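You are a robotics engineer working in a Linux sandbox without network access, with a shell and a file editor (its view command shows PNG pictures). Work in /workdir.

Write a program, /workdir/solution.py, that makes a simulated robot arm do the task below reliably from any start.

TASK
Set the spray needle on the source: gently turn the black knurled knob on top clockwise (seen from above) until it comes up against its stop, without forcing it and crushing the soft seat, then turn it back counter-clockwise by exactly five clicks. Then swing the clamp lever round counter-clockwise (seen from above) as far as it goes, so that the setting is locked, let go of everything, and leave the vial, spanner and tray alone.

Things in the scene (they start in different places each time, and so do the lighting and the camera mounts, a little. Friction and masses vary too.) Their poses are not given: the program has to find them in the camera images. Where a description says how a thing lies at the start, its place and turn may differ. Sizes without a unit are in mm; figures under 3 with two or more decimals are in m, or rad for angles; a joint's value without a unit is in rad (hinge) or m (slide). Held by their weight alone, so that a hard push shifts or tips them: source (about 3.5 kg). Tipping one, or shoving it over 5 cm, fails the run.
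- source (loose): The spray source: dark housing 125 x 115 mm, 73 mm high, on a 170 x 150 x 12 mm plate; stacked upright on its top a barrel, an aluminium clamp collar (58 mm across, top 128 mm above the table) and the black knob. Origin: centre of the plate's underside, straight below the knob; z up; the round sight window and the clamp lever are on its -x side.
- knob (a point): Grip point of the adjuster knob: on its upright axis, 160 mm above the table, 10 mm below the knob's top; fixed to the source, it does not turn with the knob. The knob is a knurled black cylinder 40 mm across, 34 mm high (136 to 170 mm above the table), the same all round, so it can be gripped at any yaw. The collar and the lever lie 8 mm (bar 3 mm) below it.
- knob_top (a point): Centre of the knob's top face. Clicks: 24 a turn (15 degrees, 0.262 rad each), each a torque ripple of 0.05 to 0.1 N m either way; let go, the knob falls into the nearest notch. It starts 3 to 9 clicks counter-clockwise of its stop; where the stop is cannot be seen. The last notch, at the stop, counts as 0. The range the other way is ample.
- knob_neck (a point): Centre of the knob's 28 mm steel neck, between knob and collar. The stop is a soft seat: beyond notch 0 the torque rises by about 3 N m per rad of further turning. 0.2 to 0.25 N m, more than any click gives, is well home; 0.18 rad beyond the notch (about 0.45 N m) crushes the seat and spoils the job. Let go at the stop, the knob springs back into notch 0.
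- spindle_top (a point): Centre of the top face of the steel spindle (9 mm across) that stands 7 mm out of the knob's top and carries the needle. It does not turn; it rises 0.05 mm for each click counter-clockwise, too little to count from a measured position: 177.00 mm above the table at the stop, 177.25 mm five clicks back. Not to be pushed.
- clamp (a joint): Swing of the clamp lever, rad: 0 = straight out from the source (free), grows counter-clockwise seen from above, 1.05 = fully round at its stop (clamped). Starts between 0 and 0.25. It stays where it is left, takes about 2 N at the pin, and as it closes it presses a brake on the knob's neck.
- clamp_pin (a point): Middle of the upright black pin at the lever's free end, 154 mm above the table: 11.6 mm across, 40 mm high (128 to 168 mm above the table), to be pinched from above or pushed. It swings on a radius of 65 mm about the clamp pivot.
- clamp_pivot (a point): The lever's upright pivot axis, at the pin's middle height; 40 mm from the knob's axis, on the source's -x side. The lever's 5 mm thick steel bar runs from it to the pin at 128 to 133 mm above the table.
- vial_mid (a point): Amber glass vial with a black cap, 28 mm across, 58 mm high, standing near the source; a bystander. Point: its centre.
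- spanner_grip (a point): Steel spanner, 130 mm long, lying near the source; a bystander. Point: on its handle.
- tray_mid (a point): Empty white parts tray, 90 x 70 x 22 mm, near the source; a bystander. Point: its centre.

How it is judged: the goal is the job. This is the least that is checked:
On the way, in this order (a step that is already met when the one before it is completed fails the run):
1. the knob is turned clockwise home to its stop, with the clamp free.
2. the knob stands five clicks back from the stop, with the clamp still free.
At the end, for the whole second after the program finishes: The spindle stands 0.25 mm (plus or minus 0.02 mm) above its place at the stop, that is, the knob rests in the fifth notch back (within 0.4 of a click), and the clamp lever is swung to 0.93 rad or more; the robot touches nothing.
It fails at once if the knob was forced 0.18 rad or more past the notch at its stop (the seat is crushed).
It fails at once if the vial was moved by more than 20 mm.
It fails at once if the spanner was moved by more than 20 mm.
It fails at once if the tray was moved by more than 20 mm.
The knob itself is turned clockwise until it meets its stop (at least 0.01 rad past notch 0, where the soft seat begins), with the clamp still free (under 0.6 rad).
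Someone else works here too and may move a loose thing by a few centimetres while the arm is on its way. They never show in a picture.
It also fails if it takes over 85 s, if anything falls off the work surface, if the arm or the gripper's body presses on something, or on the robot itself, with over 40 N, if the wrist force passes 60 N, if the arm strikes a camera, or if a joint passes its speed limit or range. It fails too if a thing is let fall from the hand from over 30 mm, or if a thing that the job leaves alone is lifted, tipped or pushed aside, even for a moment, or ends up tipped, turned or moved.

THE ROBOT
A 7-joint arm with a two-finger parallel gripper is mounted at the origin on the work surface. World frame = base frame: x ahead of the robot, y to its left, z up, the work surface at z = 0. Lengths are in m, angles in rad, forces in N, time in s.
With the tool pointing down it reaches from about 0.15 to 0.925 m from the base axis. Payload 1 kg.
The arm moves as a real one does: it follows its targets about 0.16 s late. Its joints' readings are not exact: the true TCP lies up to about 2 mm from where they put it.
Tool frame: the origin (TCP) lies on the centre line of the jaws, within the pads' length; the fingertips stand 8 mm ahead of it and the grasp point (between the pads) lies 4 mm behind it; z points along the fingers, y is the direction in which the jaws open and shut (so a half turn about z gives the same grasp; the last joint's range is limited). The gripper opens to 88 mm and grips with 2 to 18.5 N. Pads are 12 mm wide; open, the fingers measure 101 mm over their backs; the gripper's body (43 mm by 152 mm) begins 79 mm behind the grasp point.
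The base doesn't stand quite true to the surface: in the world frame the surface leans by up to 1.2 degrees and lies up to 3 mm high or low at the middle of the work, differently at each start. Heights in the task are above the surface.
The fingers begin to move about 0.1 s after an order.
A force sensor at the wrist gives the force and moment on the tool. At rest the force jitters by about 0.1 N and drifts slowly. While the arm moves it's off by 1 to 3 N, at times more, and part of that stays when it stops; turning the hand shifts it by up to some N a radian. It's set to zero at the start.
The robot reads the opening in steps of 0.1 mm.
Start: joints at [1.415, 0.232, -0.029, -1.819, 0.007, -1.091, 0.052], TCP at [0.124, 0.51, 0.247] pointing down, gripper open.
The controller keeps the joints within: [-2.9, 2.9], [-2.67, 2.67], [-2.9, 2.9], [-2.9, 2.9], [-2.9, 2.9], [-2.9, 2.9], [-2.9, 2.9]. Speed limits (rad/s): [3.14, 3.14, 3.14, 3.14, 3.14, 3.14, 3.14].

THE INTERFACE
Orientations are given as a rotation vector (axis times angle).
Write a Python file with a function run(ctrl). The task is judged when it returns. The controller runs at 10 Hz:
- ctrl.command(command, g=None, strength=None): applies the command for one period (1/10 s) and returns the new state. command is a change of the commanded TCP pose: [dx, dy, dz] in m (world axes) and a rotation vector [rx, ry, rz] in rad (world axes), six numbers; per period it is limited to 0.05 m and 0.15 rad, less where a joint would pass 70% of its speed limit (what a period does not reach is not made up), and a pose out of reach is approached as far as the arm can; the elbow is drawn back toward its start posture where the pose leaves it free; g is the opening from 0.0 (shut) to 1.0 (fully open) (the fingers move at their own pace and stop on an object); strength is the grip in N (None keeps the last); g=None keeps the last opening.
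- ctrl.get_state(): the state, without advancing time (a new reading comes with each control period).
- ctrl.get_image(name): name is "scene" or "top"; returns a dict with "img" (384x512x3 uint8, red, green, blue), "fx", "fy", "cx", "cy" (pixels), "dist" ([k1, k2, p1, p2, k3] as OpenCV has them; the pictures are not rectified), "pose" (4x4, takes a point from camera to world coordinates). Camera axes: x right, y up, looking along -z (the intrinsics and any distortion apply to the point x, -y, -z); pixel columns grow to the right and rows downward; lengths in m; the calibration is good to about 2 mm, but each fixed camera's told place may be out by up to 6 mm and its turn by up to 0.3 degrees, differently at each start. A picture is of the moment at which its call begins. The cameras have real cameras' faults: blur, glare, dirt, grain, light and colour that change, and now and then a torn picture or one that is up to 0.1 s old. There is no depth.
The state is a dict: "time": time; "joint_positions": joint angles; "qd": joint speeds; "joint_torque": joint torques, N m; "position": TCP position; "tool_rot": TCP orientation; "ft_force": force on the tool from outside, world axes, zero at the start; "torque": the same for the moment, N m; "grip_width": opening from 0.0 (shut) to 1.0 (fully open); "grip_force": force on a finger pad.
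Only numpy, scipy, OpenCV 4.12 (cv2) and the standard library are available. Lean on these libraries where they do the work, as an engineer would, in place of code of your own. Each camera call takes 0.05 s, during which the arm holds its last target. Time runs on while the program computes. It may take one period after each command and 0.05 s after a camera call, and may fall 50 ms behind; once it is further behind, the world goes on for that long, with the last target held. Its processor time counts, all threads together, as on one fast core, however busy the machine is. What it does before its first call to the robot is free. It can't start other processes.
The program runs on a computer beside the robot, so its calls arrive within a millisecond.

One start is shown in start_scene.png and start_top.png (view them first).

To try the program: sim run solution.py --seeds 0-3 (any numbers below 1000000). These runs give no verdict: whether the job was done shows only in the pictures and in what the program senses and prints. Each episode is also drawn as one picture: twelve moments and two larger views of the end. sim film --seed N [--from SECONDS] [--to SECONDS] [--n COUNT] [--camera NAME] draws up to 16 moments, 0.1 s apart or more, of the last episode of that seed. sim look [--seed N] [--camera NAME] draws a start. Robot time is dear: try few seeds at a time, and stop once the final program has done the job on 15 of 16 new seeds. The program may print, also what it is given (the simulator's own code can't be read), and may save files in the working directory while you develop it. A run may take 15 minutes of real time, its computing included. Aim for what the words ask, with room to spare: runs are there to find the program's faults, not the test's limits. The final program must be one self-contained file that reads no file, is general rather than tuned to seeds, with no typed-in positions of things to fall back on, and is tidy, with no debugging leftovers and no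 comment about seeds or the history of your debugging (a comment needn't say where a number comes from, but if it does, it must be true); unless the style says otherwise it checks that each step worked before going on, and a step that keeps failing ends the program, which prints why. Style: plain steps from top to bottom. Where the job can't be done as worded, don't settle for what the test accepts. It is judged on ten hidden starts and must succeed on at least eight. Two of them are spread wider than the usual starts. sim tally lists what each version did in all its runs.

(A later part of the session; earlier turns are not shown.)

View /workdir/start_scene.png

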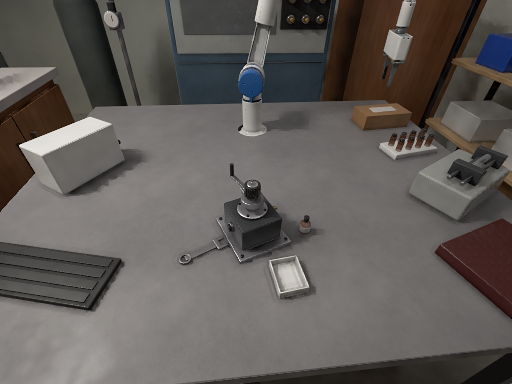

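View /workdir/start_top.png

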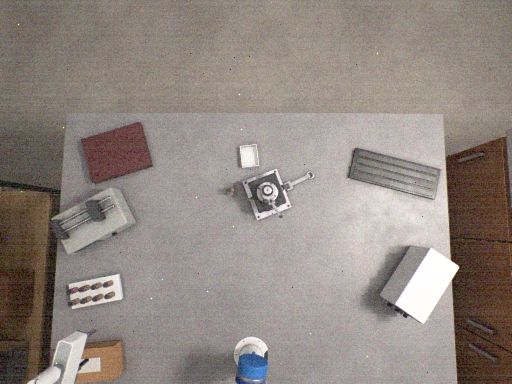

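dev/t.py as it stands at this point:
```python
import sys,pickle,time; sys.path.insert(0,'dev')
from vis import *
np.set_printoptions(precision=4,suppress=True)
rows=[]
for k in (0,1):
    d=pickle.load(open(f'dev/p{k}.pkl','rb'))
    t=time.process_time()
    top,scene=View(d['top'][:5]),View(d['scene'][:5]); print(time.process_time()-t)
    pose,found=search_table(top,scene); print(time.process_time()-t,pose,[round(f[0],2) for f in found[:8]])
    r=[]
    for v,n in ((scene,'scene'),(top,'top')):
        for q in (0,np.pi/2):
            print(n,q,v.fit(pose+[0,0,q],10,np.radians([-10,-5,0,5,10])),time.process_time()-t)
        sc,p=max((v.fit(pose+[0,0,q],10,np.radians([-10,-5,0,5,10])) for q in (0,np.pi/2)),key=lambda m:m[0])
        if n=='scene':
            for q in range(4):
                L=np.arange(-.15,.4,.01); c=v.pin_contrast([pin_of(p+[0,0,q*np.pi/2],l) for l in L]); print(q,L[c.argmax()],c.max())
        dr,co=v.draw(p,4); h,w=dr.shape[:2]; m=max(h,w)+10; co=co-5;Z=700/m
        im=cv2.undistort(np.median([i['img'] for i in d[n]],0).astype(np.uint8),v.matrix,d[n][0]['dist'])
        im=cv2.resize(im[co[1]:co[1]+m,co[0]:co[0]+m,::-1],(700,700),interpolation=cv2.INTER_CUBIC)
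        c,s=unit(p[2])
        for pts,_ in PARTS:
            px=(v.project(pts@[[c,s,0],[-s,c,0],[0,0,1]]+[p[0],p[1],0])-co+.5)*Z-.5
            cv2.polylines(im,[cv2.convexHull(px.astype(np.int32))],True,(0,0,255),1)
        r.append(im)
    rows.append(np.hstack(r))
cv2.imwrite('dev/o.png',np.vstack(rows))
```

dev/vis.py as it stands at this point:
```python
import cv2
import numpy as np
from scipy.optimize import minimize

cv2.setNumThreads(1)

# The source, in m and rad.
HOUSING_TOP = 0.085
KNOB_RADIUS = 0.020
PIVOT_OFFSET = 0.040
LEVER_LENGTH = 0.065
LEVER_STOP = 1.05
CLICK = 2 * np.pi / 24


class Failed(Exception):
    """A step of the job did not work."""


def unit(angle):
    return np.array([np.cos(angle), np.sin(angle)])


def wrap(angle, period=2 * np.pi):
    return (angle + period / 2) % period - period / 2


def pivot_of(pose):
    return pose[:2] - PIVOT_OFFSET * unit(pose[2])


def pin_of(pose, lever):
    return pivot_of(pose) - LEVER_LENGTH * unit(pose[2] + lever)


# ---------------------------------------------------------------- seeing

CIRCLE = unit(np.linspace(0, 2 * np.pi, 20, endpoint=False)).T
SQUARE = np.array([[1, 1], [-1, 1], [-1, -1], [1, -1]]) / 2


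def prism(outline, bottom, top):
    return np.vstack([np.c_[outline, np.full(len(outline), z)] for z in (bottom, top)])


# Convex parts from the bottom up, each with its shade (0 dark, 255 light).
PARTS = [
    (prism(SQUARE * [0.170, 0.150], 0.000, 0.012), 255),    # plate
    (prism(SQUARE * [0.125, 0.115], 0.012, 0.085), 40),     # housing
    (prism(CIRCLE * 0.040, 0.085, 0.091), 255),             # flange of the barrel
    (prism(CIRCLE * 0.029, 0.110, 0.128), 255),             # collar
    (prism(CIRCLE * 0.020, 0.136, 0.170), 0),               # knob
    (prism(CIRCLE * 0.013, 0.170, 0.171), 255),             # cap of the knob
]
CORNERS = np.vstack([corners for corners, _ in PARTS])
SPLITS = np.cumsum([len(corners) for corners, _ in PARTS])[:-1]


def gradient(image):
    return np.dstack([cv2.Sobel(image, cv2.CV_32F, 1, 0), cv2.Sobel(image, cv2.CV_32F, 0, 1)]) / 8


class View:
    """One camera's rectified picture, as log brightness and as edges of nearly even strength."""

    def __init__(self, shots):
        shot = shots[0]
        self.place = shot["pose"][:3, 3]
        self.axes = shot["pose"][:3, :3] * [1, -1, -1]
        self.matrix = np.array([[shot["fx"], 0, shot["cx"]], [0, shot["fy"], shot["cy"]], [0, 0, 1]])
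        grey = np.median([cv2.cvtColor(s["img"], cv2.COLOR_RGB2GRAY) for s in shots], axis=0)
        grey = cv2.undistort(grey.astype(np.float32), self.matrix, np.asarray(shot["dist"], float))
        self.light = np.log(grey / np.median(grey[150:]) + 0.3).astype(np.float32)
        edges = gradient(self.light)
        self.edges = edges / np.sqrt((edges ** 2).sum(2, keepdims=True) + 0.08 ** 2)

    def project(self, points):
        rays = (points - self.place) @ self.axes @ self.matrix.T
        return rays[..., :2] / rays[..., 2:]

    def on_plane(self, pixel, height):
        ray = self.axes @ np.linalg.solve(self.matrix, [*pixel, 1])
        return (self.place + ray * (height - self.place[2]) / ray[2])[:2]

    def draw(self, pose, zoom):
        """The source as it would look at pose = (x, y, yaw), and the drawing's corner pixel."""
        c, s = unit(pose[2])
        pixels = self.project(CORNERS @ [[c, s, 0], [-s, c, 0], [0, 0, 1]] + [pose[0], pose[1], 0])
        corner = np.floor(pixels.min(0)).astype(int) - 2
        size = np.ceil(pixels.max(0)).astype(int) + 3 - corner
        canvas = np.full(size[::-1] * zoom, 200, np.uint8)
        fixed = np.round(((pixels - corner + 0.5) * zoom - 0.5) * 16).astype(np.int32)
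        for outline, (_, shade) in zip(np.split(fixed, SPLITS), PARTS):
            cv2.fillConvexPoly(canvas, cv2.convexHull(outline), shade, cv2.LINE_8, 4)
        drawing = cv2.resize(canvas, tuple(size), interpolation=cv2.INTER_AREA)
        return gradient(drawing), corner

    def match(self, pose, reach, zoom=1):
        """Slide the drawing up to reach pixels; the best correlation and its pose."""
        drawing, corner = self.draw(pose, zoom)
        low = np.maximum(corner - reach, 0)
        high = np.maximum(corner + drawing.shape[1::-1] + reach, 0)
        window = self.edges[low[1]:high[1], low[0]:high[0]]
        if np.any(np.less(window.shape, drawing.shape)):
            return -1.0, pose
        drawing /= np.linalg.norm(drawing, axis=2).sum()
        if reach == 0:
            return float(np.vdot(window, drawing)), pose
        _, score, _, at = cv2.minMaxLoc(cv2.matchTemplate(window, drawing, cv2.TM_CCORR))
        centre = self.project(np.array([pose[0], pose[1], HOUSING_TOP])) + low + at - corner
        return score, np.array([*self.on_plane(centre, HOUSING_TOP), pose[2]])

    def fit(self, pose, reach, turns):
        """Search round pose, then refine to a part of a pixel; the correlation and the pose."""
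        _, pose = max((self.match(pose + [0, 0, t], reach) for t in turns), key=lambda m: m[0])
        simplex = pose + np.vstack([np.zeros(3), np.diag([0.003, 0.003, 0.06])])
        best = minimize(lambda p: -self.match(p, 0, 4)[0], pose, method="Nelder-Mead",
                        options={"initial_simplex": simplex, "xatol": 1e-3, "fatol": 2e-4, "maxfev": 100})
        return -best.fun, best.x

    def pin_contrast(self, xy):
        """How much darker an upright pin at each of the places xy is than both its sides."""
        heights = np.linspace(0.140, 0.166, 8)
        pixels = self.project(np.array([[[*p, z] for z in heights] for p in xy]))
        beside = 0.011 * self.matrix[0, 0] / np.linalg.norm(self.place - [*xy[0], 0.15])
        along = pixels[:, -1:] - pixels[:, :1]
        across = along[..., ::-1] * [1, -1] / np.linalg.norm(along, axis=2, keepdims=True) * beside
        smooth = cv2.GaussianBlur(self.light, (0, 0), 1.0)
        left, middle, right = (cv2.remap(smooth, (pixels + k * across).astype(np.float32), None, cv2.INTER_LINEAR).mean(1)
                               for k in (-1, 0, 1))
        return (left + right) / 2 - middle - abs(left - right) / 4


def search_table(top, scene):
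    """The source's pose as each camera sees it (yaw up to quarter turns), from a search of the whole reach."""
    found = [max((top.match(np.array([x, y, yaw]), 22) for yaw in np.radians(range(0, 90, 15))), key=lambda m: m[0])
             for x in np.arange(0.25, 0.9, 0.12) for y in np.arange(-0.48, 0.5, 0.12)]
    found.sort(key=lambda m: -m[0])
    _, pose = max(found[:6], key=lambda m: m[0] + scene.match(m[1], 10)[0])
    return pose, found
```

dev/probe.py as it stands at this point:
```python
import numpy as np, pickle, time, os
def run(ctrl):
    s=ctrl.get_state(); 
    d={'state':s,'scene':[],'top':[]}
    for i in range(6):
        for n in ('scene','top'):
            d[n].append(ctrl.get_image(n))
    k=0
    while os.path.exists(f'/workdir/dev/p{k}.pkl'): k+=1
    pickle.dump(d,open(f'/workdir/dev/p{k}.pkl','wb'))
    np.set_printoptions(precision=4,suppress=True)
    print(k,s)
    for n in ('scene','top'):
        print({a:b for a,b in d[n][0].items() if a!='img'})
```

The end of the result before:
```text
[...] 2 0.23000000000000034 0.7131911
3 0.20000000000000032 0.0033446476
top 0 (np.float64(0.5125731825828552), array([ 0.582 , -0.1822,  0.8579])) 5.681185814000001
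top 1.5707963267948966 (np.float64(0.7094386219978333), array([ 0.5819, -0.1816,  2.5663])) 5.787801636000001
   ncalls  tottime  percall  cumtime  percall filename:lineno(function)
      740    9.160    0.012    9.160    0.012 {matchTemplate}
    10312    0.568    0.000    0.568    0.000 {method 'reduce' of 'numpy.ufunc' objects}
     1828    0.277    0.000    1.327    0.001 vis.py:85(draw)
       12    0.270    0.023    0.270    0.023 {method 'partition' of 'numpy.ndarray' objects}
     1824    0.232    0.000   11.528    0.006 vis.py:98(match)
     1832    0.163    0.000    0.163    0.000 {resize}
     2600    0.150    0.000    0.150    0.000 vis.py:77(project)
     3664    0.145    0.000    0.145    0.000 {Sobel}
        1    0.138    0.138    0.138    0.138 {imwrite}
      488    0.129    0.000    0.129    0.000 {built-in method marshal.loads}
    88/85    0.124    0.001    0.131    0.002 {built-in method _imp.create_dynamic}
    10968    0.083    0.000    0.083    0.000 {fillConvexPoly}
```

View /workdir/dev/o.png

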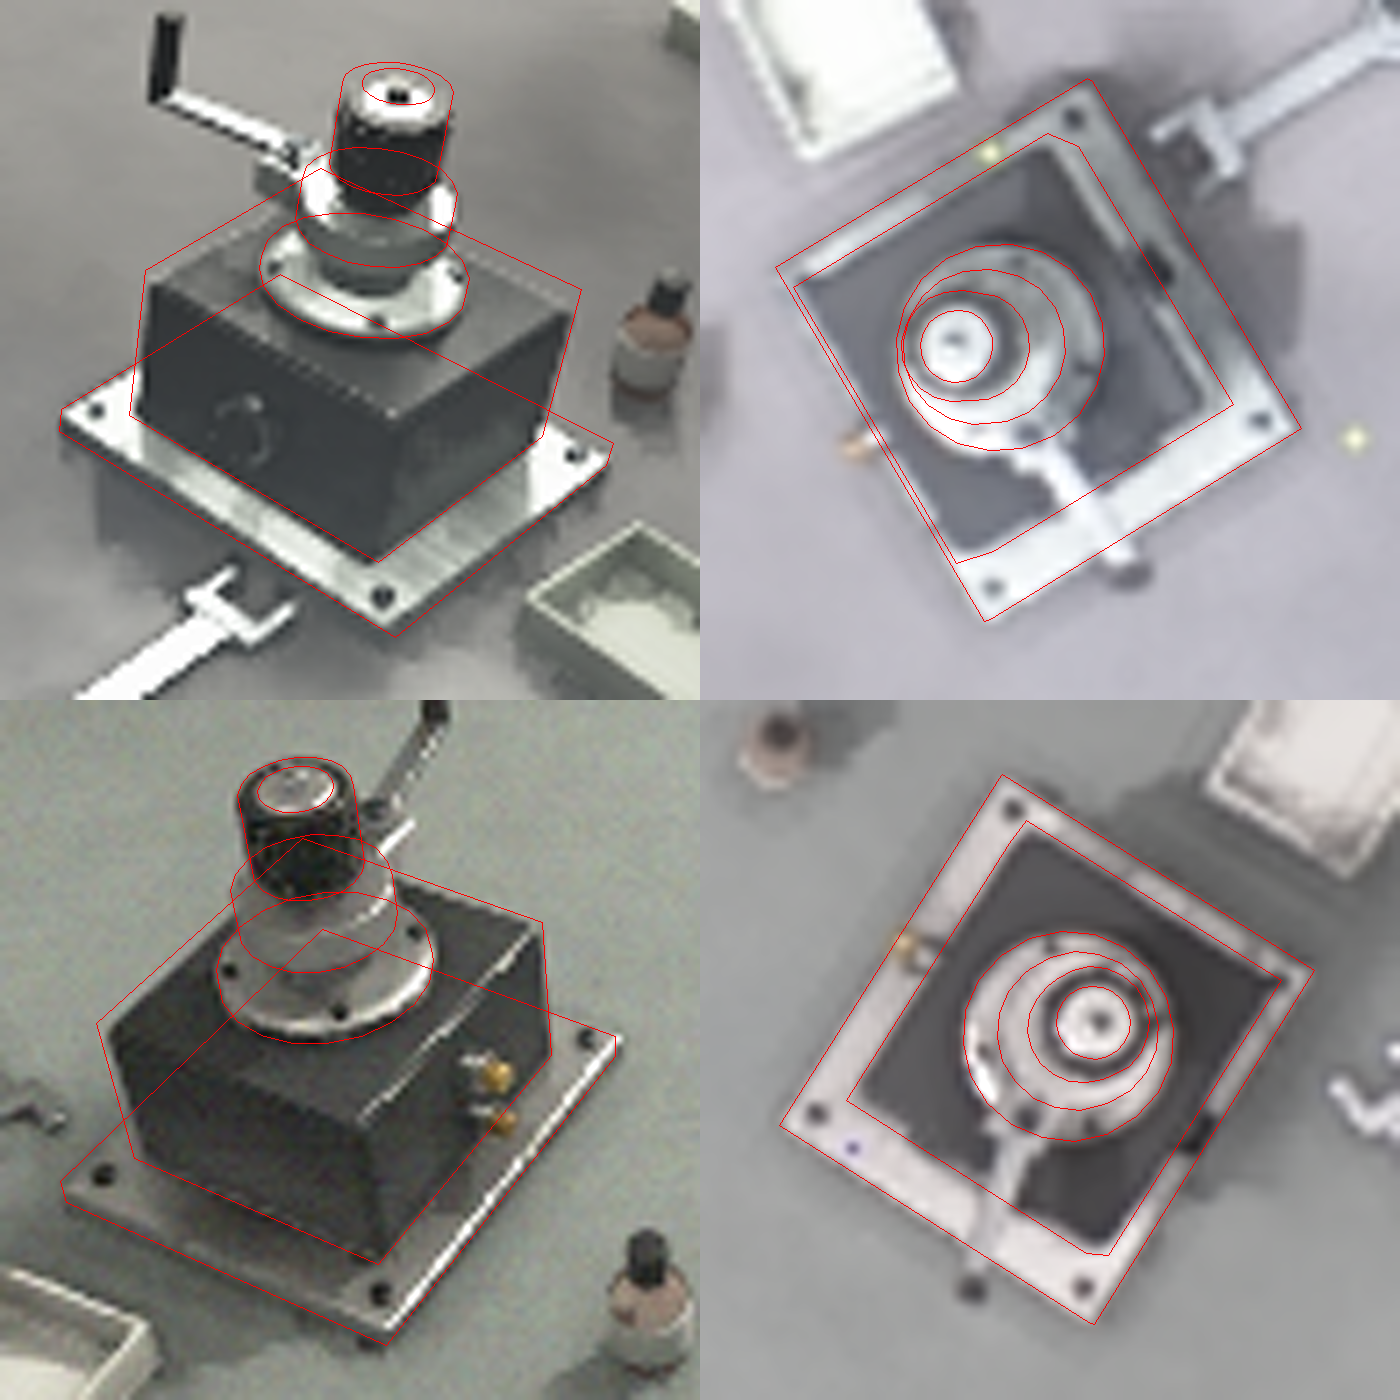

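```bash
cd /workdir; python3 - <<'E'
s=open('dev/vis.py').read()
s=s.replace("from scipy.optimize import minimize","from scipy.optimize import minimize\nfrom scipy.signal import fftconvolve\nfrom scipy.spatial.transform import Rotation")
s=s.replace("return np.dstack([cv2.Sobel(image, cv2.CV_32F, 1, 0), cv2.Sobel(image, cv2.CV_32F, 0, 1)]) / 8",'"""The brightness gradient, as complex numbers."""\n    return (cv2.Sobel(image, cv2.CV_32F, 1, 0) + 1j * cv2.Sobel(image, cv2.CV_32F, 0, 1)) / 8')
s=s.replace("edges / np.sqrt((edges ** 2).sum(2, keepdims=True) + 0.08 ** 2)","edges / np.hypot(abs(edges), 0.08)")
s=s.replace("drawing.shape[1::-1]","drawing.shape[::-1]")
s=s.replace("np.linalg.norm(drawing, axis=2).sum()","abs(drawing).sum()").replace("float(np.vdot(window, drawing))","float(np.vdot(window, drawing).real)")
s=s.replace("_, score, _, at = cv2.minMaxLoc(cv2.matchTemplate(window, drawing, cv2.TM_CCORR))",'scores = fftconvolve(window, drawing[::-1, ::-1].conj(), "valid").real\n        _, score, _, at = cv2.minMaxLoc(np.ascontiguousarray(scores))')
open('dev/vis.py','w').write(s)
E
python3 dev/t.py
cat > dev/log.py <<'E'
import numpy as np, pickle, os
class Log:
    def __init__(s,c): s.c=c; s.rows=[]; s.imgs=[]
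    def command(s,cmd,g=None,strength=None):
        st=s.c.command(cmd,g=g,strength=strength); s.rows.append((np.array(cmd),g,strength,st)); return st
    def get_state(s): return s.c.get_state()
    def get_image(s,n):
        t=s.c.get_state()['time']; i=s.c.get_image(n); s.imgs.append((t,n,i)); return i
    def save(s):
        k=0
        while True:
            try: f=open(f'/workdir/dev/r{k}.pkl','xb'); break
            except FileExistsError: k+=1
        pickle.dump((s.rows,s.imgs),f); f.close(); print('log',k)
E
cat > dev/exp.py <<'E'
class Hand:
    def __init__(self, ctrl):
        self.ctrl = ctrl
        self.state = ctrl.get_state()
        self.sync()
    def sync(self):
        self.target = np.array([*self.state["position"], self.yaw()])
    def yaw(self):
        x = Rotation.from_rotvec(self.state["tool_rot"]).apply([1, 0, 0])
        return np.arctan2(x[1], x[0])
    def step(self, change=(0, 0, 0, 0), g=None, strength=None):
        self.target = self.target + change
        self.state = self.ctrl.command([*change[:3], 0, 0, change[3]], g=g, strength=strength)
    def wait(self, n, g=None, strength=None):
        for _ in range(n): self.step(g=g, strength=strength)
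    def move(self, goal, speed=0.25, spin=1.0):
        way = np.asarray(goal) - self.target
        n = int(np.ceil(15 * max(np.linalg.norm(way[:3]) / speed, abs(way[3]) / spin))) + 1
        for share in np.diff((1 - np.cos(np.linspace(0, np.pi, n + 1))) / 2):
            self.step(way * share)
def look(ctrl,n,k=3): return View([ctrl.get_image(n) for _ in range(k)])
def main(ctrl):
    np.set_printoptions(precision=4,suppress=True)
    top,scene=look(ctrl,'top'),look(ctrl,'scene')
    pose,_=search_table(top,scene)
    T=np.radians([-10,-5,0,5,10])
    _,pt=max((top.fit(pose+[0,0,q],8,T) for q in (0,np.pi/2)),key=lambda m:m[0]); pt[2]=wrap(pt[2],np.pi)
    _,ps=scene.fit(pt,12,T); print(pt,ps)
    h=Hand(ctrl); h.wait(1); print(h.state['time'])
    y0=np.arctan2(pt[1],pt[0])
    h.move([*pt[:2],0.29,y0],0.35); h.wait(4)
    print(h.target,h.state['position'],h.yaw(),h.state['tool_rot'])
    look(ctrl,'top'); sc,p2=look(ctrl,'scene').fit(ps,25,T); print(sc,p2)
    xy=pt[:2]+p2[:2]-ps[:2]
    h.move([*xy,0.2,y0],0.15); h.wait(3)
    sc,p3=look(ctrl,'scene').fit(ps,25,T); print(sc,p3)
    xy=pt[:2]+p3[:2]-ps[:2]
    h.move([*xy,0.2,y0],0.15)
    h.move([*xy,0.157,y0],0.06); h.wait(4)
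    for yaw in (y0,y0+np.pi/2):
        h.move([*h.target[:3],yaw]); h.wait(5)
        f0=h.state['ft_force'].copy()
        h.wait(14,g=0,strength=3)
        jaw=unit(yaw+np.pi/2)
        f=(h.state['ft_force']-f0)[:2]@jaw; w=h.state['grip_width']*.088
        print('pinch',f,w)
        d=np.sign(f)*(w-0.04)/2*jaw
        h.move(h.target+[*d,0,0],0.02); h.wait(6)
        print('after',h.state['ft_force']-f0,h.state['grip_width']*.088,h.target)
        h.wait(5,g=0.8)
    h.wait(3); f0=h.state['ft_force'].copy(); t0=h.state['torque'].copy()
    h.wait(8,g=0,strength=4); h.wait(4,strength=18)
    for i in range(140):
        f=h.state['ft_force']-f0
        h.step([*np.clip(f[:2]*3e-5,-3e-4,3e-4),0,-0.02])
        if (h.state['torque']-t0)[2]>0.19 or np.linalg.norm(f)>12: break
    h.wait(6); h.wait(6,g=0.6);h.wait(6,g=0,strength=18)
    for i in range(60):
        f=h.state['ft_force']-f0
        h.step([*np.clip(f[:2]*3e-5,-3e-4,3e-4),0,5*CLICK/60])
    h.wait(6); h.wait(8,g=1)
def run(c):
    l=Log(c)
    try: main(l)
    finally: l.save()
E
cat dev/vis.py dev/log.py dev/exp.py > dev/e1.py; sim run dev/e1.py --seeds 0
```

```text
0.08969702799999979
1.3457090319999998 [0.5247 0.2019 0.5236] [0.39, 0.37, 0.35, 0.27, 0.25, 0.24, 0.19, 0.18]
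scene 0 (np.float64(0.48075276613235474), array([0.5263, 0.1974, 0.5739])) 1.4353367140000004
scene 1.5707963267948966 (np.float64(0.45599260926246643), array([0.5282, 0.1984, 2.1545])) 1.5114609920000004
0 0.06000000000000019 0.6373884
1 0.27000000000000035 0.110907406
2 0.39000000000000046 -0.010834992
3 -0.15 -0.0055689067
top 0 (np.float64(0.531043291091919), array([0.5265, 0.2036, 0.5292])) 1.8854593290000001
top 1.5707963267948966 (np.float64(0.426244854927063), array([0.5274, 0.2045, 2.1193])) 1.95047317
0.07556797600000031
1.3327949219999997 [ 0.5802 -0.179   0.7854] [0.44, 0.44, 0.25, 0.24, 0.23, 0.21, 0.2, 0.19]
scene 0 (np.float64(0.4455235004425049), array([ 0.5655, -0.1862,  1.0749])) 1.428011132
scene 1.5707963267948966 (np.float64(0.509817361831665), array([ 0.5663, -0.1862,  2.5568])) 1.5272540120000002
0 0.16000000000000028 -0.0069310367
1 0.39000000000000046 -0.013042375
2 0.23000000000000034 0.7131911
3 0.20000000000000032 0.0033446476
top 0 (np.float64(0.5125731229782104), array([ 0.582 , -0.1822,  0.8579])) 1.9493325590000001
top 1.5707963267948966 (np.float64(0.709438681602478), array([ 0.5819, -0.1816,  2.5663])) 2.013321771
seed 0: ran (40.54 s, 0.29 s of it while the program computed)
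  peaks (forces smoothed over 0.04 s; joint_speed as a share of its limit): {'wrist_N': 8.09, 'joint_speed': 0.29}
  printed:
    [ 0.5818 -0.1814 -0.5812] [ 0.5658 -0.1864 -0.5793]
    0.6917
    [ 0.5818 -0.1814  0.29   -0.3022] [ 0.5826 -0.1809  0.291 ] -0.30163115442993915 [ 3.1057 -0.472   0.0002]
    0.5074856281280518 [ 0.5661 -0.1864 -0.5863]
    0.5140393972396851 [ 0.5658 -0.1863 -0.5775]
    pinch -5.461151720992845 0.039909577848388555
    after [-0.3792 -5.515  -1.7098] 0.039909577848388555 [ 0.5818 -0.1812  0.157  -0.3022]
    pinch 6.050443044026786 0.042583931003177485
    after [-5.6986  2.211   4.9824] 0.04001243758511121 [ 0.5805 -0.1808  0.157   1.2686]
    log 0
seed 0 drawn, picture: /workdir/pics/film_3_0.png
1 run
```

```bash
cd /workdir; cat > dev/plot.py <<'E'
import pickle,sys,cv2,numpy as np
from scipy.spatial.transform import Rotation as R
def load(k):
    rows,imgs=pickle.load(open(f'dev/r{k}.pkl','rb'))
    g=lambda n:np.array([r[3][n] for r in rows])
    D={n:g(n) for n in rows[0][3]}
    x=R.from_rotvec(D['tool_rot']).apply([1,0,0]); D['yaw']=np.unwrap(np.arctan2(x[:,1],x[:,0]))
    D['cmd']=np.cumsum([r[0] for r in rows],0); return D,imgs
def plot(t,panels,out='dev/o.png',W=1600,H=200):
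    im=np.full((H*len(panels),W,3),255,np.uint8); col=[(0,0,220),(0,150,0),(220,0,0),(0,0,0)]
    X=lambda v:70+(v-t.min())/(np.ptp(t))*(W-80)
    for i,(n,y) in enumerate(panels):
        y=y.reshape(len(t),-1); lo,hi=y.min(),y.max()+1e-9; Y=lambda v:H*i+H-14-(v-lo)/(hi-lo)*(H-28)
        for v in np.linspace(lo,hi,5):
            cv2.line(im,(70,int(Y(v))),(W,int(Y(v))),(225,)*3); cv2.putText(im,f'{v:.3f}',(0,int(Y(v))+4),0,.42,(0,0,0))
        for v in np.arange(np.ceil(t.min()),t.max(),2):
            cv2.line(im,(int(X(v)),H*i),(int(X(v)),H*i+H),(225,)*3); cv2.putText(im,f'{v:.0f}',(int(X(v)),H*i+H-2),0,.4,(0,0,0))
        for j in range(y.shape[1]): cv2.polylines(im,[np.c_[X(t),Y(y[:,j])].astype(np.int32)],False,col[j],1,cv2.LINE_AA)
        cv2.putText(im,n,(80,H*i+14),0,.5,(0,0,0))
    cv2.imwrite(out,im)
if __name__=='__main__':
    D,_=load(sys.argv[1]); a=float(sys.argv[2]); b=float(sys.argv[3]) if len(sys.argv)>3 else 99
    m=(D['time']>a)&(D['time']<b); c=D['cmd'][m]; p=D['position'][m]
    e=p-c[:,:3]; e-=e[0]
    plot(D['time'][m],[('F',D['ft_force'][m]),('Tz',D['torque'][m,2]),('Txy',D['torque'][m,:2]),('yaw',D['yaw'][m]),('pos mm',np.clip(p-np.median(p,0),-.008,.008)*1e3),('cmd mm',np.clip(c[:,:3]-np.median(c[:,:3],0),-.008,.008)*1e3),('width,grip',np.c_[D['grip_width'][m]*88,D['grip_force'][m]])])
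E
python3 dev/plot.py 0 7
```

View /workdir/dev/o.png

View /workdir/pics/film_3_0.png

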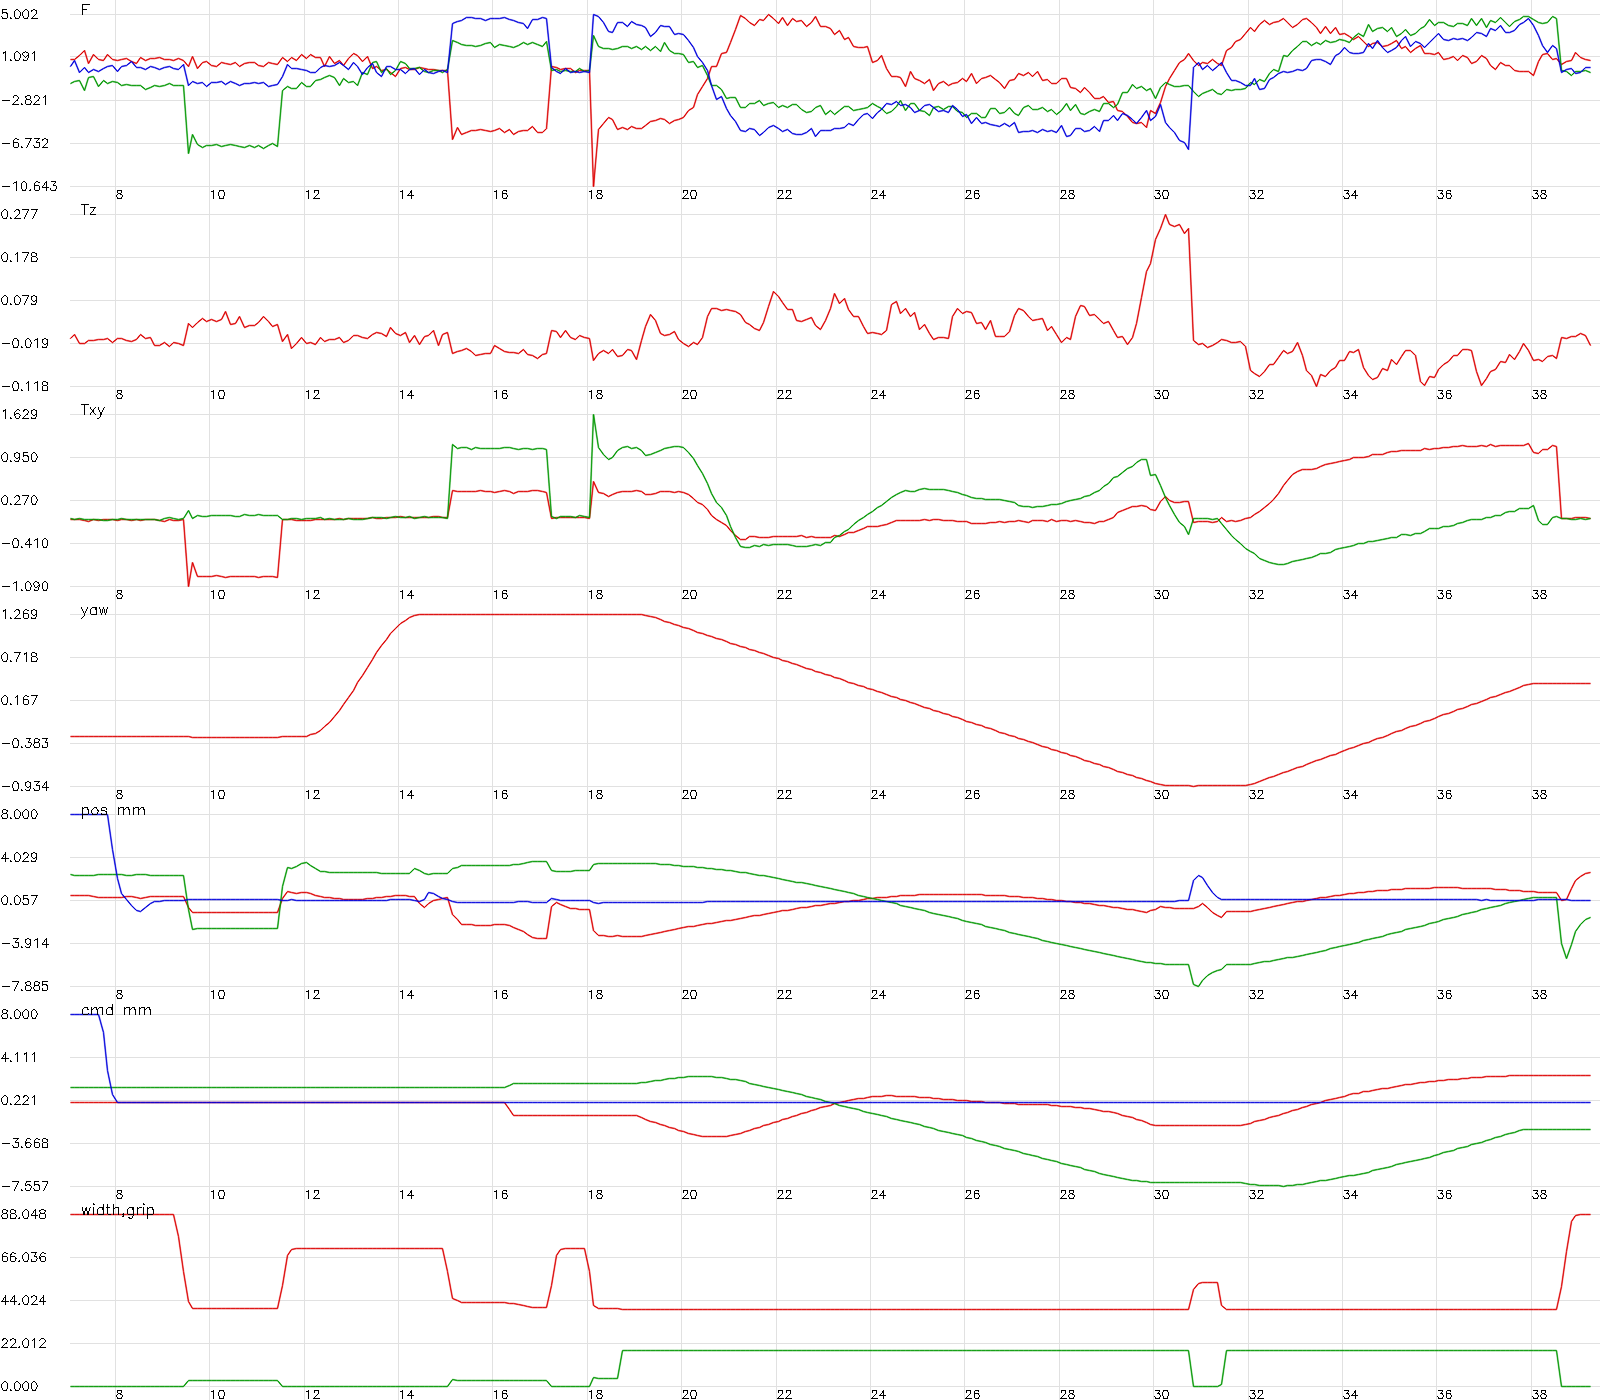

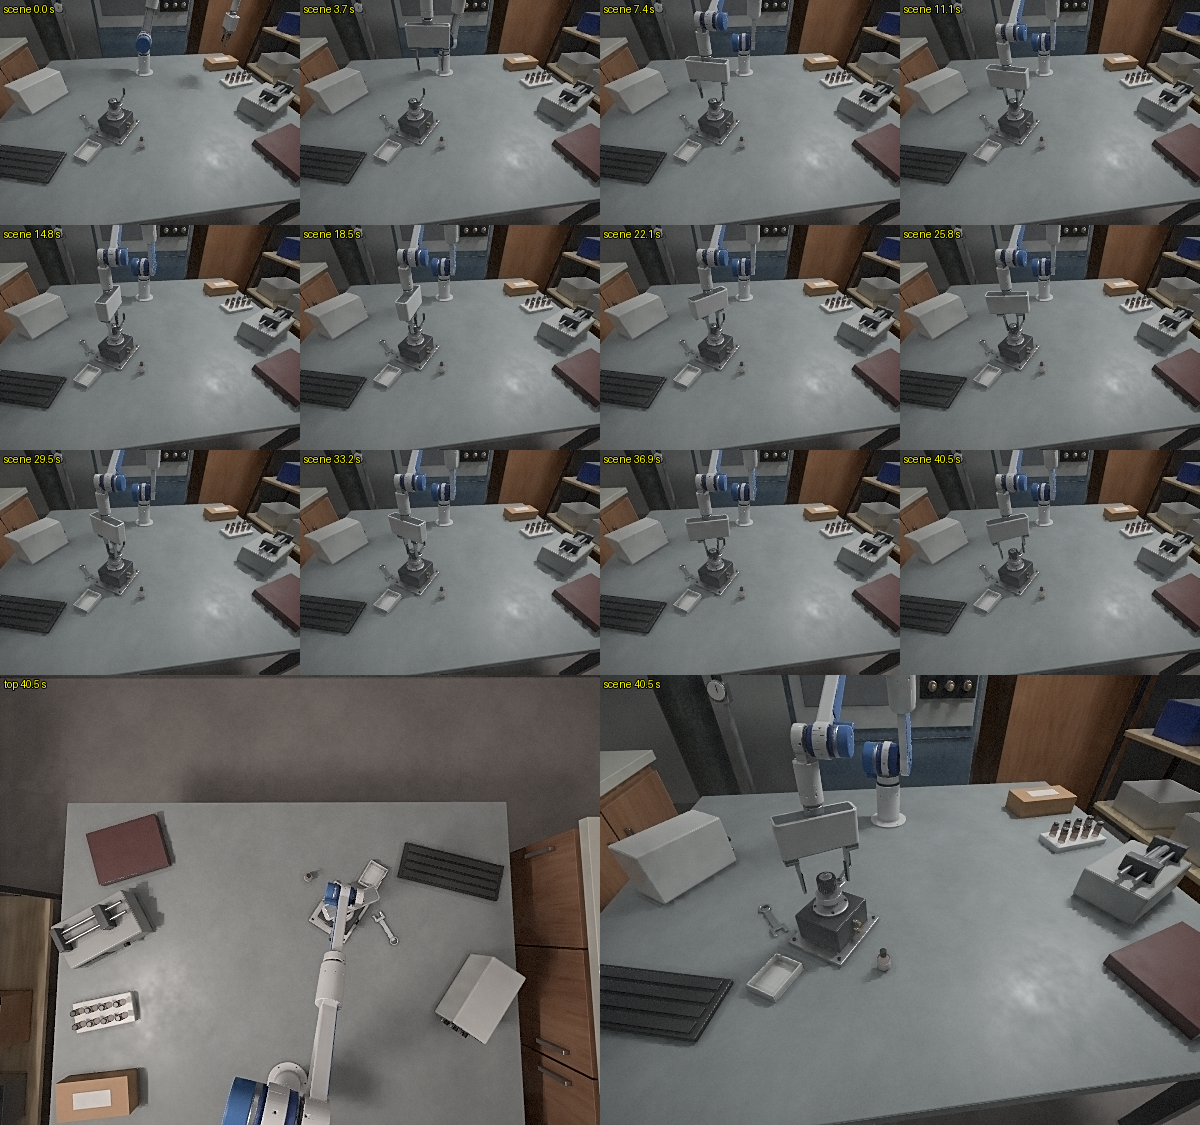

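```bash
cd /workdir; cat > solution.py <<'E'
"""Set the spray needle: knob home to its seat, five clicks back, clamp lever round.

The cameras place the source to a few mm. Two light pinches then find the knob's
axis, and the wrist sensor feels the seat, the clicks and the lever's stop.
Lengths are in m, angles in rad; a pose is (x, y, yaw).
"""
import cv2
import numpy as np
from scipy.optimize import minimize
from scipy.signal import fftconvolve
from scipy.spatial.transform import Rotation

cv2.setNumThreads(1)

# The source.
HOUSING_TOP = 0.085
KNOB_WIDTH = 0.040
PIN_WIDTH = 0.0116
PIVOT_OFFSET = 0.040
LEVER_LENGTH = 0.065
LEVER_STOP = 1.05
CLICK = 2 * np.pi / 24
CLICKS_BACK = 5
SEAT_STIFFNESS = 3.0    # N m / rad
HOME_TORQUE = 0.20      # N m

# The hand. Heights are of the TCP above the surface.
FULL_OPENING = 0.088
PIN_OPENING = 0.050
TRAVEL_HEIGHT = 0.30
HOVER_HEIGHT = 0.21
GRIP_HEIGHT = 0.157
LIGHT_GRIP = 2.5        # N
FIRM_GRIP = 18.0        # N
PUSH_LIMIT = 10.0       # N sideways; much more would shift the source
LEVER_STOP_FORCE = 5.0  # N

TRIES = 3
LAST_RETRY = 68.0       # s; nothing is begun afresh later than this


class Failed(Exception):
    """A step of the job did not work."""


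def unit(angle):
    return np.array([np.cos(angle), np.sin(angle)])


def bearing(vector):
    return np.arctan2(vector[1], vector[0])


def wrap(angle, period=2 * np.pi):
    return (angle + period / 2) % period - period / 2


def pivot_of(pose):
    return pose[:2] - PIVOT_OFFSET * unit(pose[2])


def pin_of(pose, lever):
    return pivot_of(pose) - LEVER_LENGTH * unit(pose[2] + lever)


# ---------------------------------------------------------------- seeing

def prism(outline, bottom, top):
    return np.vstack([np.c_[outline, np.full(len(outline), z)] for z in (bottom, top)])


CIRCLE = unit(np.linspace(0, 2 * np.pi, 20, endpoint=False)).T
SQUARE = np.array([[1, 1], [-1, 1], [-1, -1], [1, -1]]) / 2
TABLE_SHADE = 200
PARTS = [  # convex parts from the bottom up, each with its shade
    (prism(SQUARE * [0.170, 0.150], 0.000, 0.012), 255),        # plate
    (prism(SQUARE * [0.125, 0.115], 0.012, HOUSING_TOP), 40),   # housing
    (prism(CIRCLE * 0.040, HOUSING_TOP, 0.091), 255),           # barrel's flange
    (prism(CIRCLE * 0.029, 0.110, 0.128), 255),                 # collar
    (prism(CIRCLE * 0.020, 0.136, 0.170), 0),                   # knob
    (prism(CIRCLE * 0.013, 0.170, 0.171), 255),                 # knob's cap
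]
CORNERS = np.vstack([corners for corners, _ in PARTS])
SPLITS = np.cumsum([len(corners) for corners, _ in PARTS])[:-1]
GOOD_MATCH = 0.27
GOOD_PIN = 0.15


def gradient(image):
    """The brightness gradient, as complex numbers."""
    return (cv2.Sobel(image, cv2.CV_32F, 1, 0) + 1j * cv2.Sobel(image, cv2.CV_32F, 0, 1)) / 8


class View:
    """A camera's rectified picture, as log brightness and as edges of nearly even strength."""

    def __init__(self, ctrl, name):
        shots = [ctrl.get_image(name) for _ in range(5)]
        shot = shots[0]
        self.place = shot["pose"][:3, 3]
        self.axes = shot["pose"][:3, :3] * [1, -1, -1]
        self.matrix = np.array([[shot["fx"], 0, shot["cx"]], [0, shot["fy"], shot["cy"]], [0, 0, 1]])
        grey = np.median([cv2.cvtColor(s["img"], cv2.COLOR_RGB2GRAY) for s in shots], axis=0)
        grey = cv2.undistort(grey.astype(np.float32), self.matrix, np.asarray(shot["dist"], float))
        table = max(np.median(grey[len(grey) // 3:]), 1.0)
        self.light = np.log(grey / table + 0.3).astype(np.float32)
        edges = gradient(self.light)
        self.edges = edges / np.hypot(abs(edges), 0.08)

    def project(self, points):
        rays = (points - self.place) @ self.axes @ self.matrix.T
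        return rays[..., :2] / rays[..., 2:]

    def on_plane(self, pixel, height):
        ray = self.axes @ np.linalg.solve(self.matrix, [*pixel, 1])
        return (self.place + ray * (height - self.place[2]) / ray[2])[:2]

    def draw(self, pose, zoom):
        """The edges that the source would show at pose, and the drawing's corner pixel."""
        pixels = self.project(Rotation.from_euler("z", pose[2]).apply(CORNERS) + [*pose[:2], 0])
        corner = np.floor(pixels.min(0)).astype(int) - 2
        size = np.ceil(pixels.max(0)).astype(int) + 3 - corner
        canvas = np.full(size[::-1] * zoom, TABLE_SHADE, np.uint8)
        fixed = np.round(((pixels - corner + 0.5) * zoom - 0.5) * 16).astype(np.int32)
        for outline, (_, shade) in zip(np.split(fixed, SPLITS), PARTS):
            cv2.fillConvexPoly(canvas, cv2.convexHull(outline), shade, cv2.LINE_8, 4)
        edges = gradient(cv2.resize(canvas, tuple(size), interpolation=cv2.INTER_AREA))
        return edges / abs(edges).sum(), corner

    def match(self, pose, reach, zoom=2):
        """Slide the drawing by up to reach pixels; return the best score (at most 1) and its pose."""
        drawing, corner = self.draw(pose, zoom)
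        low = np.maximum(corner - reach, 0)
        high = np.maximum(corner + drawing.shape[::-1] + reach, 0)
        window = self.edges[low[1]:high[1], low[0]:high[0]]
        if np.any(np.less(window.shape, drawing.shape)):
            return -1.0, pose
        if reach == 0:
            return float(np.vdot(window, drawing).real), pose
        scores = fftconvolve(window, drawing[::-1, ::-1].conj(), "valid").real
        _, score, _, at = cv2.minMaxLoc(np.ascontiguousarray(scores))
        centre = self.project(np.array([*pose[:2], HOUSING_TOP])) + low + at - corner
        return score, np.array([*self.on_plane(centre, HOUSING_TOP), pose[2]])

    def search(self, pose, reach, turns):
        return max((self.match(pose + [0, 0, turn], reach) for turn in turns), key=lambda m: m[0])

    def fit(self, pose):
        """Refine a nearly right pose to a part of a pixel; return the score and the pose."""
        _, pose = self.search(pose, 12, np.radians(range(-12, 13, 4)))
        simplex = pose + np.vstack([np.zeros(3), np.diag([0.003, 0.003, 0.05])])
        best = minimize(lambda p: -self.match(p, 0, zoom=4)[0], pose, method="Nelder-Mead",
                        options={"initial_simplex": simplex, "xatol": 1e-3, "fatol": 2e-4, "maxfev": 100})
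        return -best.fun, best.x

    def find_lever(self, pose, levers):
        """The lever angle at which a pin stands out darkest from both its sides, and its contrast."""
        heights = np.linspace(0.138, 0.164, 8)
        pixels = self.project(np.array([[[*pin_of(pose, lever), z] for z in heights] for lever in levers]))
        beside = PIN_WIDTH * self.matrix[0, 0] / np.linalg.norm(self.place - [*pin_of(pose, 0), heights[0]])
        along = pixels[:, -1:] - pixels[:, :1]
        across = along[..., ::-1] * [1, -1] / np.linalg.norm(along, axis=2, keepdims=True) * beside
        smooth = cv2.GaussianBlur(self.light, (0, 0), 1.0)
        left, middle, right = (
            cv2.remap(smooth, (pixels + side * across).astype(np.float32), None, cv2.INTER_LINEAR).mean(1)
            for side in (-1, 0, 1))
        contrast = (left + right) / 2 - middle - abs(left - right) / 4
        return levers[contrast.argmax()], contrast.max()


class Source:
    """What is known of the source: pose, surface height, lever angle, and pose as the scene camera has it."""

    def __init__(self, ctrl):
        top, scene = View(ctrl, "top"), View(ctrl, "scene")

        # Search the arm's reach from above and let the scene camera choose among the best.
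        found = [top.search(np.array([x, y, 0.0]), 22, np.radians(range(0, 90, 10)))
                 for x in np.arange(0.25, 0.9, 0.12) for y in np.arange(-0.48, 0.5, 0.12)]
        found.sort(key=lambda m: -m[0])
        _, rough = max(found[:8], key=lambda m: m[0] + scene.match(m[1], 12)[0])

        # The housing is nearly square, so the lever's pin tells which way round it stands.
        ways = []
        for quarter in range(4):
            top_score, top_pose = top.fit(rough + [0, 0, quarter * np.pi / 2])
            scene_score, scene_pose = scene.fit(top_pose)
            lever, pin_score = scene.find_lever(scene_pose, np.arange(-0.15, 0.45, 0.01))
            ways.append(((top_score, scene_score, pin_score), top_pose, scene_pose, lever))
        scores, top_pose, self.seen, self.lever = max(ways, key=lambda way: sum(way[0]))
        if min(scores[:2]) < GOOD_MATCH or scores[2] < GOOD_PIN:
            raise Failed(f"the source and its lever are not clear in the pictures (scores {np.round(scores, 2)})")

        # Cross the two lines of sight, with a pull towards the nominal surface height.
        weights = np.diag([0.0, 0.0, 2.0])
        total = weights @ [0, 0, HOUSING_TOP]
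        for view, pose in ((top, top_pose), (scene, self.seen)):
            point = np.array([*pose[:2], HOUSING_TOP])
            ray = (point - view.place) / np.linalg.norm(point - view.place)
            across = np.eye(3) - np.outer(ray, ray)
            weights, total = weights + across, total + across @ point
        x, y, z = np.linalg.solve(weights, total)
        self.pose = np.array([x, y, wrap((top_pose[2] + self.seen[2]) / 2)])
        self.floor = z - HOUSING_TOP
        print(f"source at {np.round(self.pose, 4)}, surface {self.floor:.4f}, "
              f"lever {self.lever:.2f}, scores {np.round(scores, 2)}")

    def look_again(self, ctrl):
        """Follow the source with the scene camera, which sees it under the hand; True if it has moved."""
        scene = View(ctrl, "scene")
        _, rough = scene.search(self.seen, 40, np.radians(range(-36, 37, 6)))
        score, seen = scene.fit(rough)
        if score < GOOD_MATCH:
            raise Failed(f"lost sight of the source (score {score:.2f})")
        change = seen - self.seen
        if np.linalg.norm(change[:2]) < 0.004 and abs(change[2]) < 0.07:
            return False
        print(f"the source has been moved by {np.round(change, 4)}")
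        self.pose, self.seen = self.pose + change, seen
        return True


# ---------------------------------------------------------------- moving

class Hand:
    """The gripper, kept pointing down; its target is (x, y, z, yaw)."""

    def __init__(self, ctrl):
        self.ctrl = ctrl
        self.state = ctrl.get_state()
        self.target = np.array([*self.position, self.heading()])
        self.home = self.target.copy()
        self.force_zero, self.torque_zero = np.zeros(3), 0.0

    def heading(self):
        return bearing(Rotation.from_rotvec(self.state["tool_rot"]).apply([1, 0, 0]))

    @property
    def position(self):
        return np.array(self.state["position"])

    @property
    def yaw(self):
        return self.target[3] + wrap(self.heading() - self.target[3])

    @property
    def opening(self):
        return self.state["grip_width"] * FULL_OPENING

    @property
    def force(self):
        return self.state["ft_force"] - self.force_zero

    @property
    def torque(self):
        """Moment on the hand about the upright; positive when it drives something clockwise."""
        return self.state["torque"][2] - self.torque_zero

    def step(self, change=(0, 0, 0, 0), opening=None, strength=None):
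        self.target = self.target + change
        g = None if opening is None else opening / FULL_OPENING
        self.state = self.ctrl.command([*change[:3], 0, 0, change[3]], g=g, strength=strength)

    def wait(self, periods, opening=None, strength=None):
        for _ in range(periods):
            self.step(opening=opening, strength=strength)

    def move(self, goal, speed=0.3, spin=1.3):
        """Go to goal in a straight line, easing in and out; speed and spin are the peak rates."""
        way = np.asarray(goal) - self.target
        periods = int(16 * max(np.linalg.norm(way[:3]) / speed, abs(way[3]) / spin)) + 2
        for share in np.diff(1 - np.cos(np.linspace(0, np.pi, periods + 1))) / 2:
            self.step(way * share)

    def rise(self, height):
        self.move([*self.target[:2], max(height, self.target[2]), self.target[3]], speed=0.15)

    def tare(self):
        """Come to rest and zero the wrist sensor; the hand must touch nothing."""
        self.wait(2)
        readings = []
        for _ in range(3):
            self.step()
            readings.append([*self.state["ft_force"], self.state["torque"][2]])
        *self.force_zero, self.torque_zero = np.mean(readings, axis=0)

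    def lower(self, height):
        """Go down slowly, and draw back if the fingers land on something."""
        self.tare()
        while self.target[2] > height + 1e-6:
            self.step((0, 0, -min(0.003, self.target[2] - height), 0))
            if self.force[2] > 6.0:
                self.step((0, 0, 0.02, 0))
                raise Failed("the fingers met something on the way down")

    def pinch(self, width):
        """Close lightly on an upright cylinder and centre the jaws on it."""
        self.tare()
        for opening in np.arange(self.opening, width - 0.008, -0.006):
            self.step(opening=opening, strength=LIGHT_GRIP)
        self.wait(3, opening=0.0)
        jaws = unit(self.target[3] + np.pi / 2)
        for _ in range(4):
            if self.opening < width - 0.003:
                raise Failed("the fingers closed on nothing")
            # While only one pad touches, the middle lies half the spare opening away from that pad.
            spare = max(self.opening - width, 0.0)
            shift = (self.position - self.target[:3])[:2] @ jaws + np.sign(self.force[:2] @ jaws) * spare / 2
            self.move(self.target + [*(shift * jaws), 0, 0], speed=0.04)
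            self.wait(2)
            if spare < 0.001:
                return
        raise Failed("the jaws would not settle on what they hold")

    def release(self, opening):
        self.wait(5, opening=opening)


# ---------------------------------------------------------------- the steps

def hover(hand, source, spot):
    """Go above spot(source) = (x, y, yaw), following the source if someone moves it meanwhile."""
    for _ in range(4):
        x, y, yaw = spot(source)
        if np.linalg.norm(hand.target[:2] - [x, y]) > 0.15:
            hand.move([x, y, source.floor + TRAVEL_HEIGHT, yaw], speed=0.4)
        hand.move([x, y, source.floor + HOVER_HEIGHT, yaw], speed=0.2)
        hand.wait(2)
        if not source.look_again(hand.ctrl):
            return
    raise Failed("the source keeps moving")


def over_knob(source):
    return (*source.pose[:2], bearing(source.pose))


def over_pin(source):
    """Jaws across the lever, with the wrist near the middle of its range in mid swing."""
    middle = bearing(source.pose) - LEVER_STOP / 2
    return (*pin_of(source.pose, source.lever), middle + wrap(source.pose[2] + source.lever - middle, np.pi))


def reach_knob(hand):
    """Find the source and leave the open jaws round the knob, centred on its axis."""
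    if not np.allclose(hand.target, hand.home):
        hand.release(FULL_OPENING)
        hand.rise(TRAVEL_HEIGHT)
        hand.move([*hand.home[:2], TRAVEL_HEIGHT, hand.home[3]], speed=0.4)
        hand.wait(3)
    source = Source(hand.ctrl)
    hover(hand, source, over_knob)
    hand.lower(source.floor + GRIP_HEIGHT)

    # Each pinch centres one direction. The quarter turn also winds the wrist up for the way home.
    hand.pinch(KNOB_WIDTH)
    hand.release(0.075)
    hand.move(hand.target + [0, 0, 0, np.pi / 2])
    hand.pinch(KNOB_WIDTH)
    hand.release(0.055)
    print(f"knob felt {np.round(1000 * (hand.target[:2] - source.pose[:2]), 1)} mm from where it was seen")
    source.pose[:2] = hand.target[:2]
    return source


def grip_knob(hand):
    hand.pinch(KNOB_WIDTH)
    hand.wait(2, strength=FIRM_GRIP)


def turn_knob(hand, angle):
    hand.step((0, 0, 0, angle))
    if np.linalg.norm(hand.force[:2]) > PUSH_LIMIT or abs(hand.opening - KNOB_WIDTH) > 0.003:
        raise Failed("the hold on the knob went wrong while turning")


def turn_home(hand):
    """Turn clockwise to the seat and let the knob settle in notch 0."""
    grip_knob(hand)
    start = hand.target[3]
    while hand.torque < HOME_TORQUE:
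        if start - hand.target[3] > 10.5 * CLICK or hand.state["joint_positions"][6] > 2.7:
            raise Failed("the knob's stop was not found")
        turn_knob(hand, -0.02 if hand.torque < 0.7 * HOME_TORQUE else -0.008)
    hand.wait(2)
    torque = hand.torque
    if torque < 0.75 * HOME_TORQUE:
        raise Failed("the knob's resistance did not last, so it was not the seat")
    hand.move(hand.target + [0, 0, 0, 0.8 * torque / SEAT_STIFFNESS], spin=0.3)
    hand.wait(2)
    hand.release(0.055)
    print(f"knob home after {(start - hand.target[3]) / CLICK:.1f} clicks, at {torque:.2f} N m")


def turn_back(hand):
    """Turn five clicks counter-clockwise from notch 0, and check that each one was felt."""
    grip_knob(hand)
    start = hand.yaw
    periods = 12 * CLICKS_BACK
    turned, resistance = [], []
    for period in range(periods + 3):
        turn_knob(hand, CLICK / 12 if period < periods else 0.0)
        turned.append((hand.yaw - start) / CLICK)
        resistance.append(-hand.torque)
    hand.release(0.065)

    # Out of a notch the knob resists and into the next it helps: one sine wave for each click.
    turned, resistance = np.array(turned), np.array(resistance)
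    ripples = []
    for click in range(CLICKS_BACK):
        within = (turned > click + 0.03) & (turned < click + 0.97)
        phase = 2 * np.pi * turned[within]
        waves = np.c_[np.sin(phase), np.cos(phase), np.ones_like(phase)]
        ripples.append(np.linalg.lstsq(waves, resistance[within], rcond=None)[0][:2] @ [1, 1j])
    sizes, offsets = np.abs(ripples), np.angle(ripples) / (2 * np.pi)
    print(f"turned back {turned[-1]:.2f} clicks; ripples {np.round(sizes, 3)} N m, "
          f"offsets {np.round(offsets, 2)} clicks")
    if sizes.min() < 0.012 or abs(offsets).max() > 0.3 or abs(turned[-1] - CLICKS_BACK) > 0.2:
        raise Failed("five even clicks were not felt")


def set_knob(hand):
    hand.release(0.055)
    turn_home(hand)
    turn_back(hand)


def close_clamp(hand, source):
    """Pinch the lever's pin and carry it round its pivot until it meets its stop."""
    hand.release(max(hand.opening, PIN_OPENING))
    hand.rise(source.floor + HOVER_HEIGHT)
    hand.step(opening=PIN_OPENING)
    hover(hand, source, over_pin)
    hand.lower(source.floor + GRIP_HEIGHT)
    hand.pinch(PIN_WIDTH)
    hand.wait(1, strength=2 * LIGHT_GRIP)

    def lever_at(xy):
        return wrap(bearing(pivot_of(source.pose) - xy) - source.pose[2])

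    aim = start = lever_at(hand.target[:2])
    push = 0.0
    while aim < LEVER_STOP + 0.2:
        change = 0.03 if aim < LEVER_STOP - 0.1 else 0.01
        hand.step((*(pin_of(source.pose, aim + change) - pin_of(source.pose, aim)), 0, change))
        aim += change
        source.lever = lever_at(hand.position[:2])
        push = hand.force[:2] @ unit(source.pose[2] + source.lever + np.pi / 2)
        if push > (LEVER_STOP_FORCE if source.lever > LEVER_STOP - 0.08 else PUSH_LIMIT):
            break
    held = abs(hand.opening - PIN_WIDTH) < 0.003
    hand.move([*hand.position[:2], *hand.target[2:]], speed=0.03)
    hand.release(PIN_OPENING)
    hand.rise(source.floor + TRAVEL_HEIGHT)
    print(f"lever swung from {start:.2f} to {source.lever:.2f}, ending at {push:.1f} N")
    if not held or push < LEVER_STOP_FORCE or source.lever < LEVER_STOP - 0.08:
        raise Failed("the lever did not reach its stop")


def attempt(step, hand, *args):
    """Do a step, trying it again while it fails and there is time."""
    for _ in range(TRIES):
        try:
            return step(hand, *args)
        except Failed as failure:
            print(f"{step.__name__}: {failure}")
            if hand.state["time"] > LAST_RETRY:
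                break
    raise Failed(f"{step.__name__} keeps failing")


def run(ctrl):
    hand = Hand(ctrl)
    try:
        source = attempt(reach_knob, hand)
        attempt(set_knob, hand)
        attempt(close_clamp, hand, source)
        print("done: needle set five clicks back and clamped")
    except Failed as failure:
        print(f"stopped: {failure}")
        hand.release(max(hand.opening, 0.065))
        hand.rise(TRAVEL_HEIGHT)
    hand.wait(3)
E
cat > dev/mk.sh <<'E'
cd /workdir; (sed 's/^def run(ctrl)/def main(ctrl)/' solution.py; cat dev/log.py; cat <<'F'
def run(c):
    l=Log(c)
    try:
        main(l)
        h=Hand(l); h.move([0.25,0.25,0.33,h.target[3]],speed=0.6); h.wait(2)
        t,s=View(l,'top'),View(l,'scene')
    finally: l.save()
F
) > dev/logged.py
E
sh dev/mk.sh; sim run dev/logged.py --seeds 1
```

```text
seed 1: ran (77.47 s, 0.57 s of it while the program computed)
  peaks (forces smoothed over 0.04 s; joint_speed as a share of its limit): {'wrist_N': 9.86, 'joint_speed': 0.38}
  printed:
    source at [0.5256 0.2008 0.5446], surface -0.0001, lever 0.10, scores [0.53 0.48 0.69]
    knob felt [ 5.  -6.6] mm from where it was seen
    knob home after 5.0 clicks, at 0.26 N m
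    turned back 5.00 clicks; ripples [0.027 0.031 0.031 0.034 0.031] N m, offsets [ 0.02 -0.   -0.01  0.   -0.04] clicks
    lever swung from 0.09 to 1.25, ending at 1.5 N
    close_clamp: the lever did not reach its stop
    the source has been moved by [0.0072 0.0027 0.1146]
    lever swung from 1.24 to 1.24, ending at 3.7 N
    close_clamp: the lever did not reach its stop
    the source has been moved by [0.0069 0.0068 0.1128]
    lever swung from 1.22 to 1.23, ending at 4.3 N
    close_clamp: the lever did not reach its stop
    stopped: close_clamp keeps failing
    log 1
seed 1 drawn, picture: /workdir/pics/film_4_1.png
1 run
```

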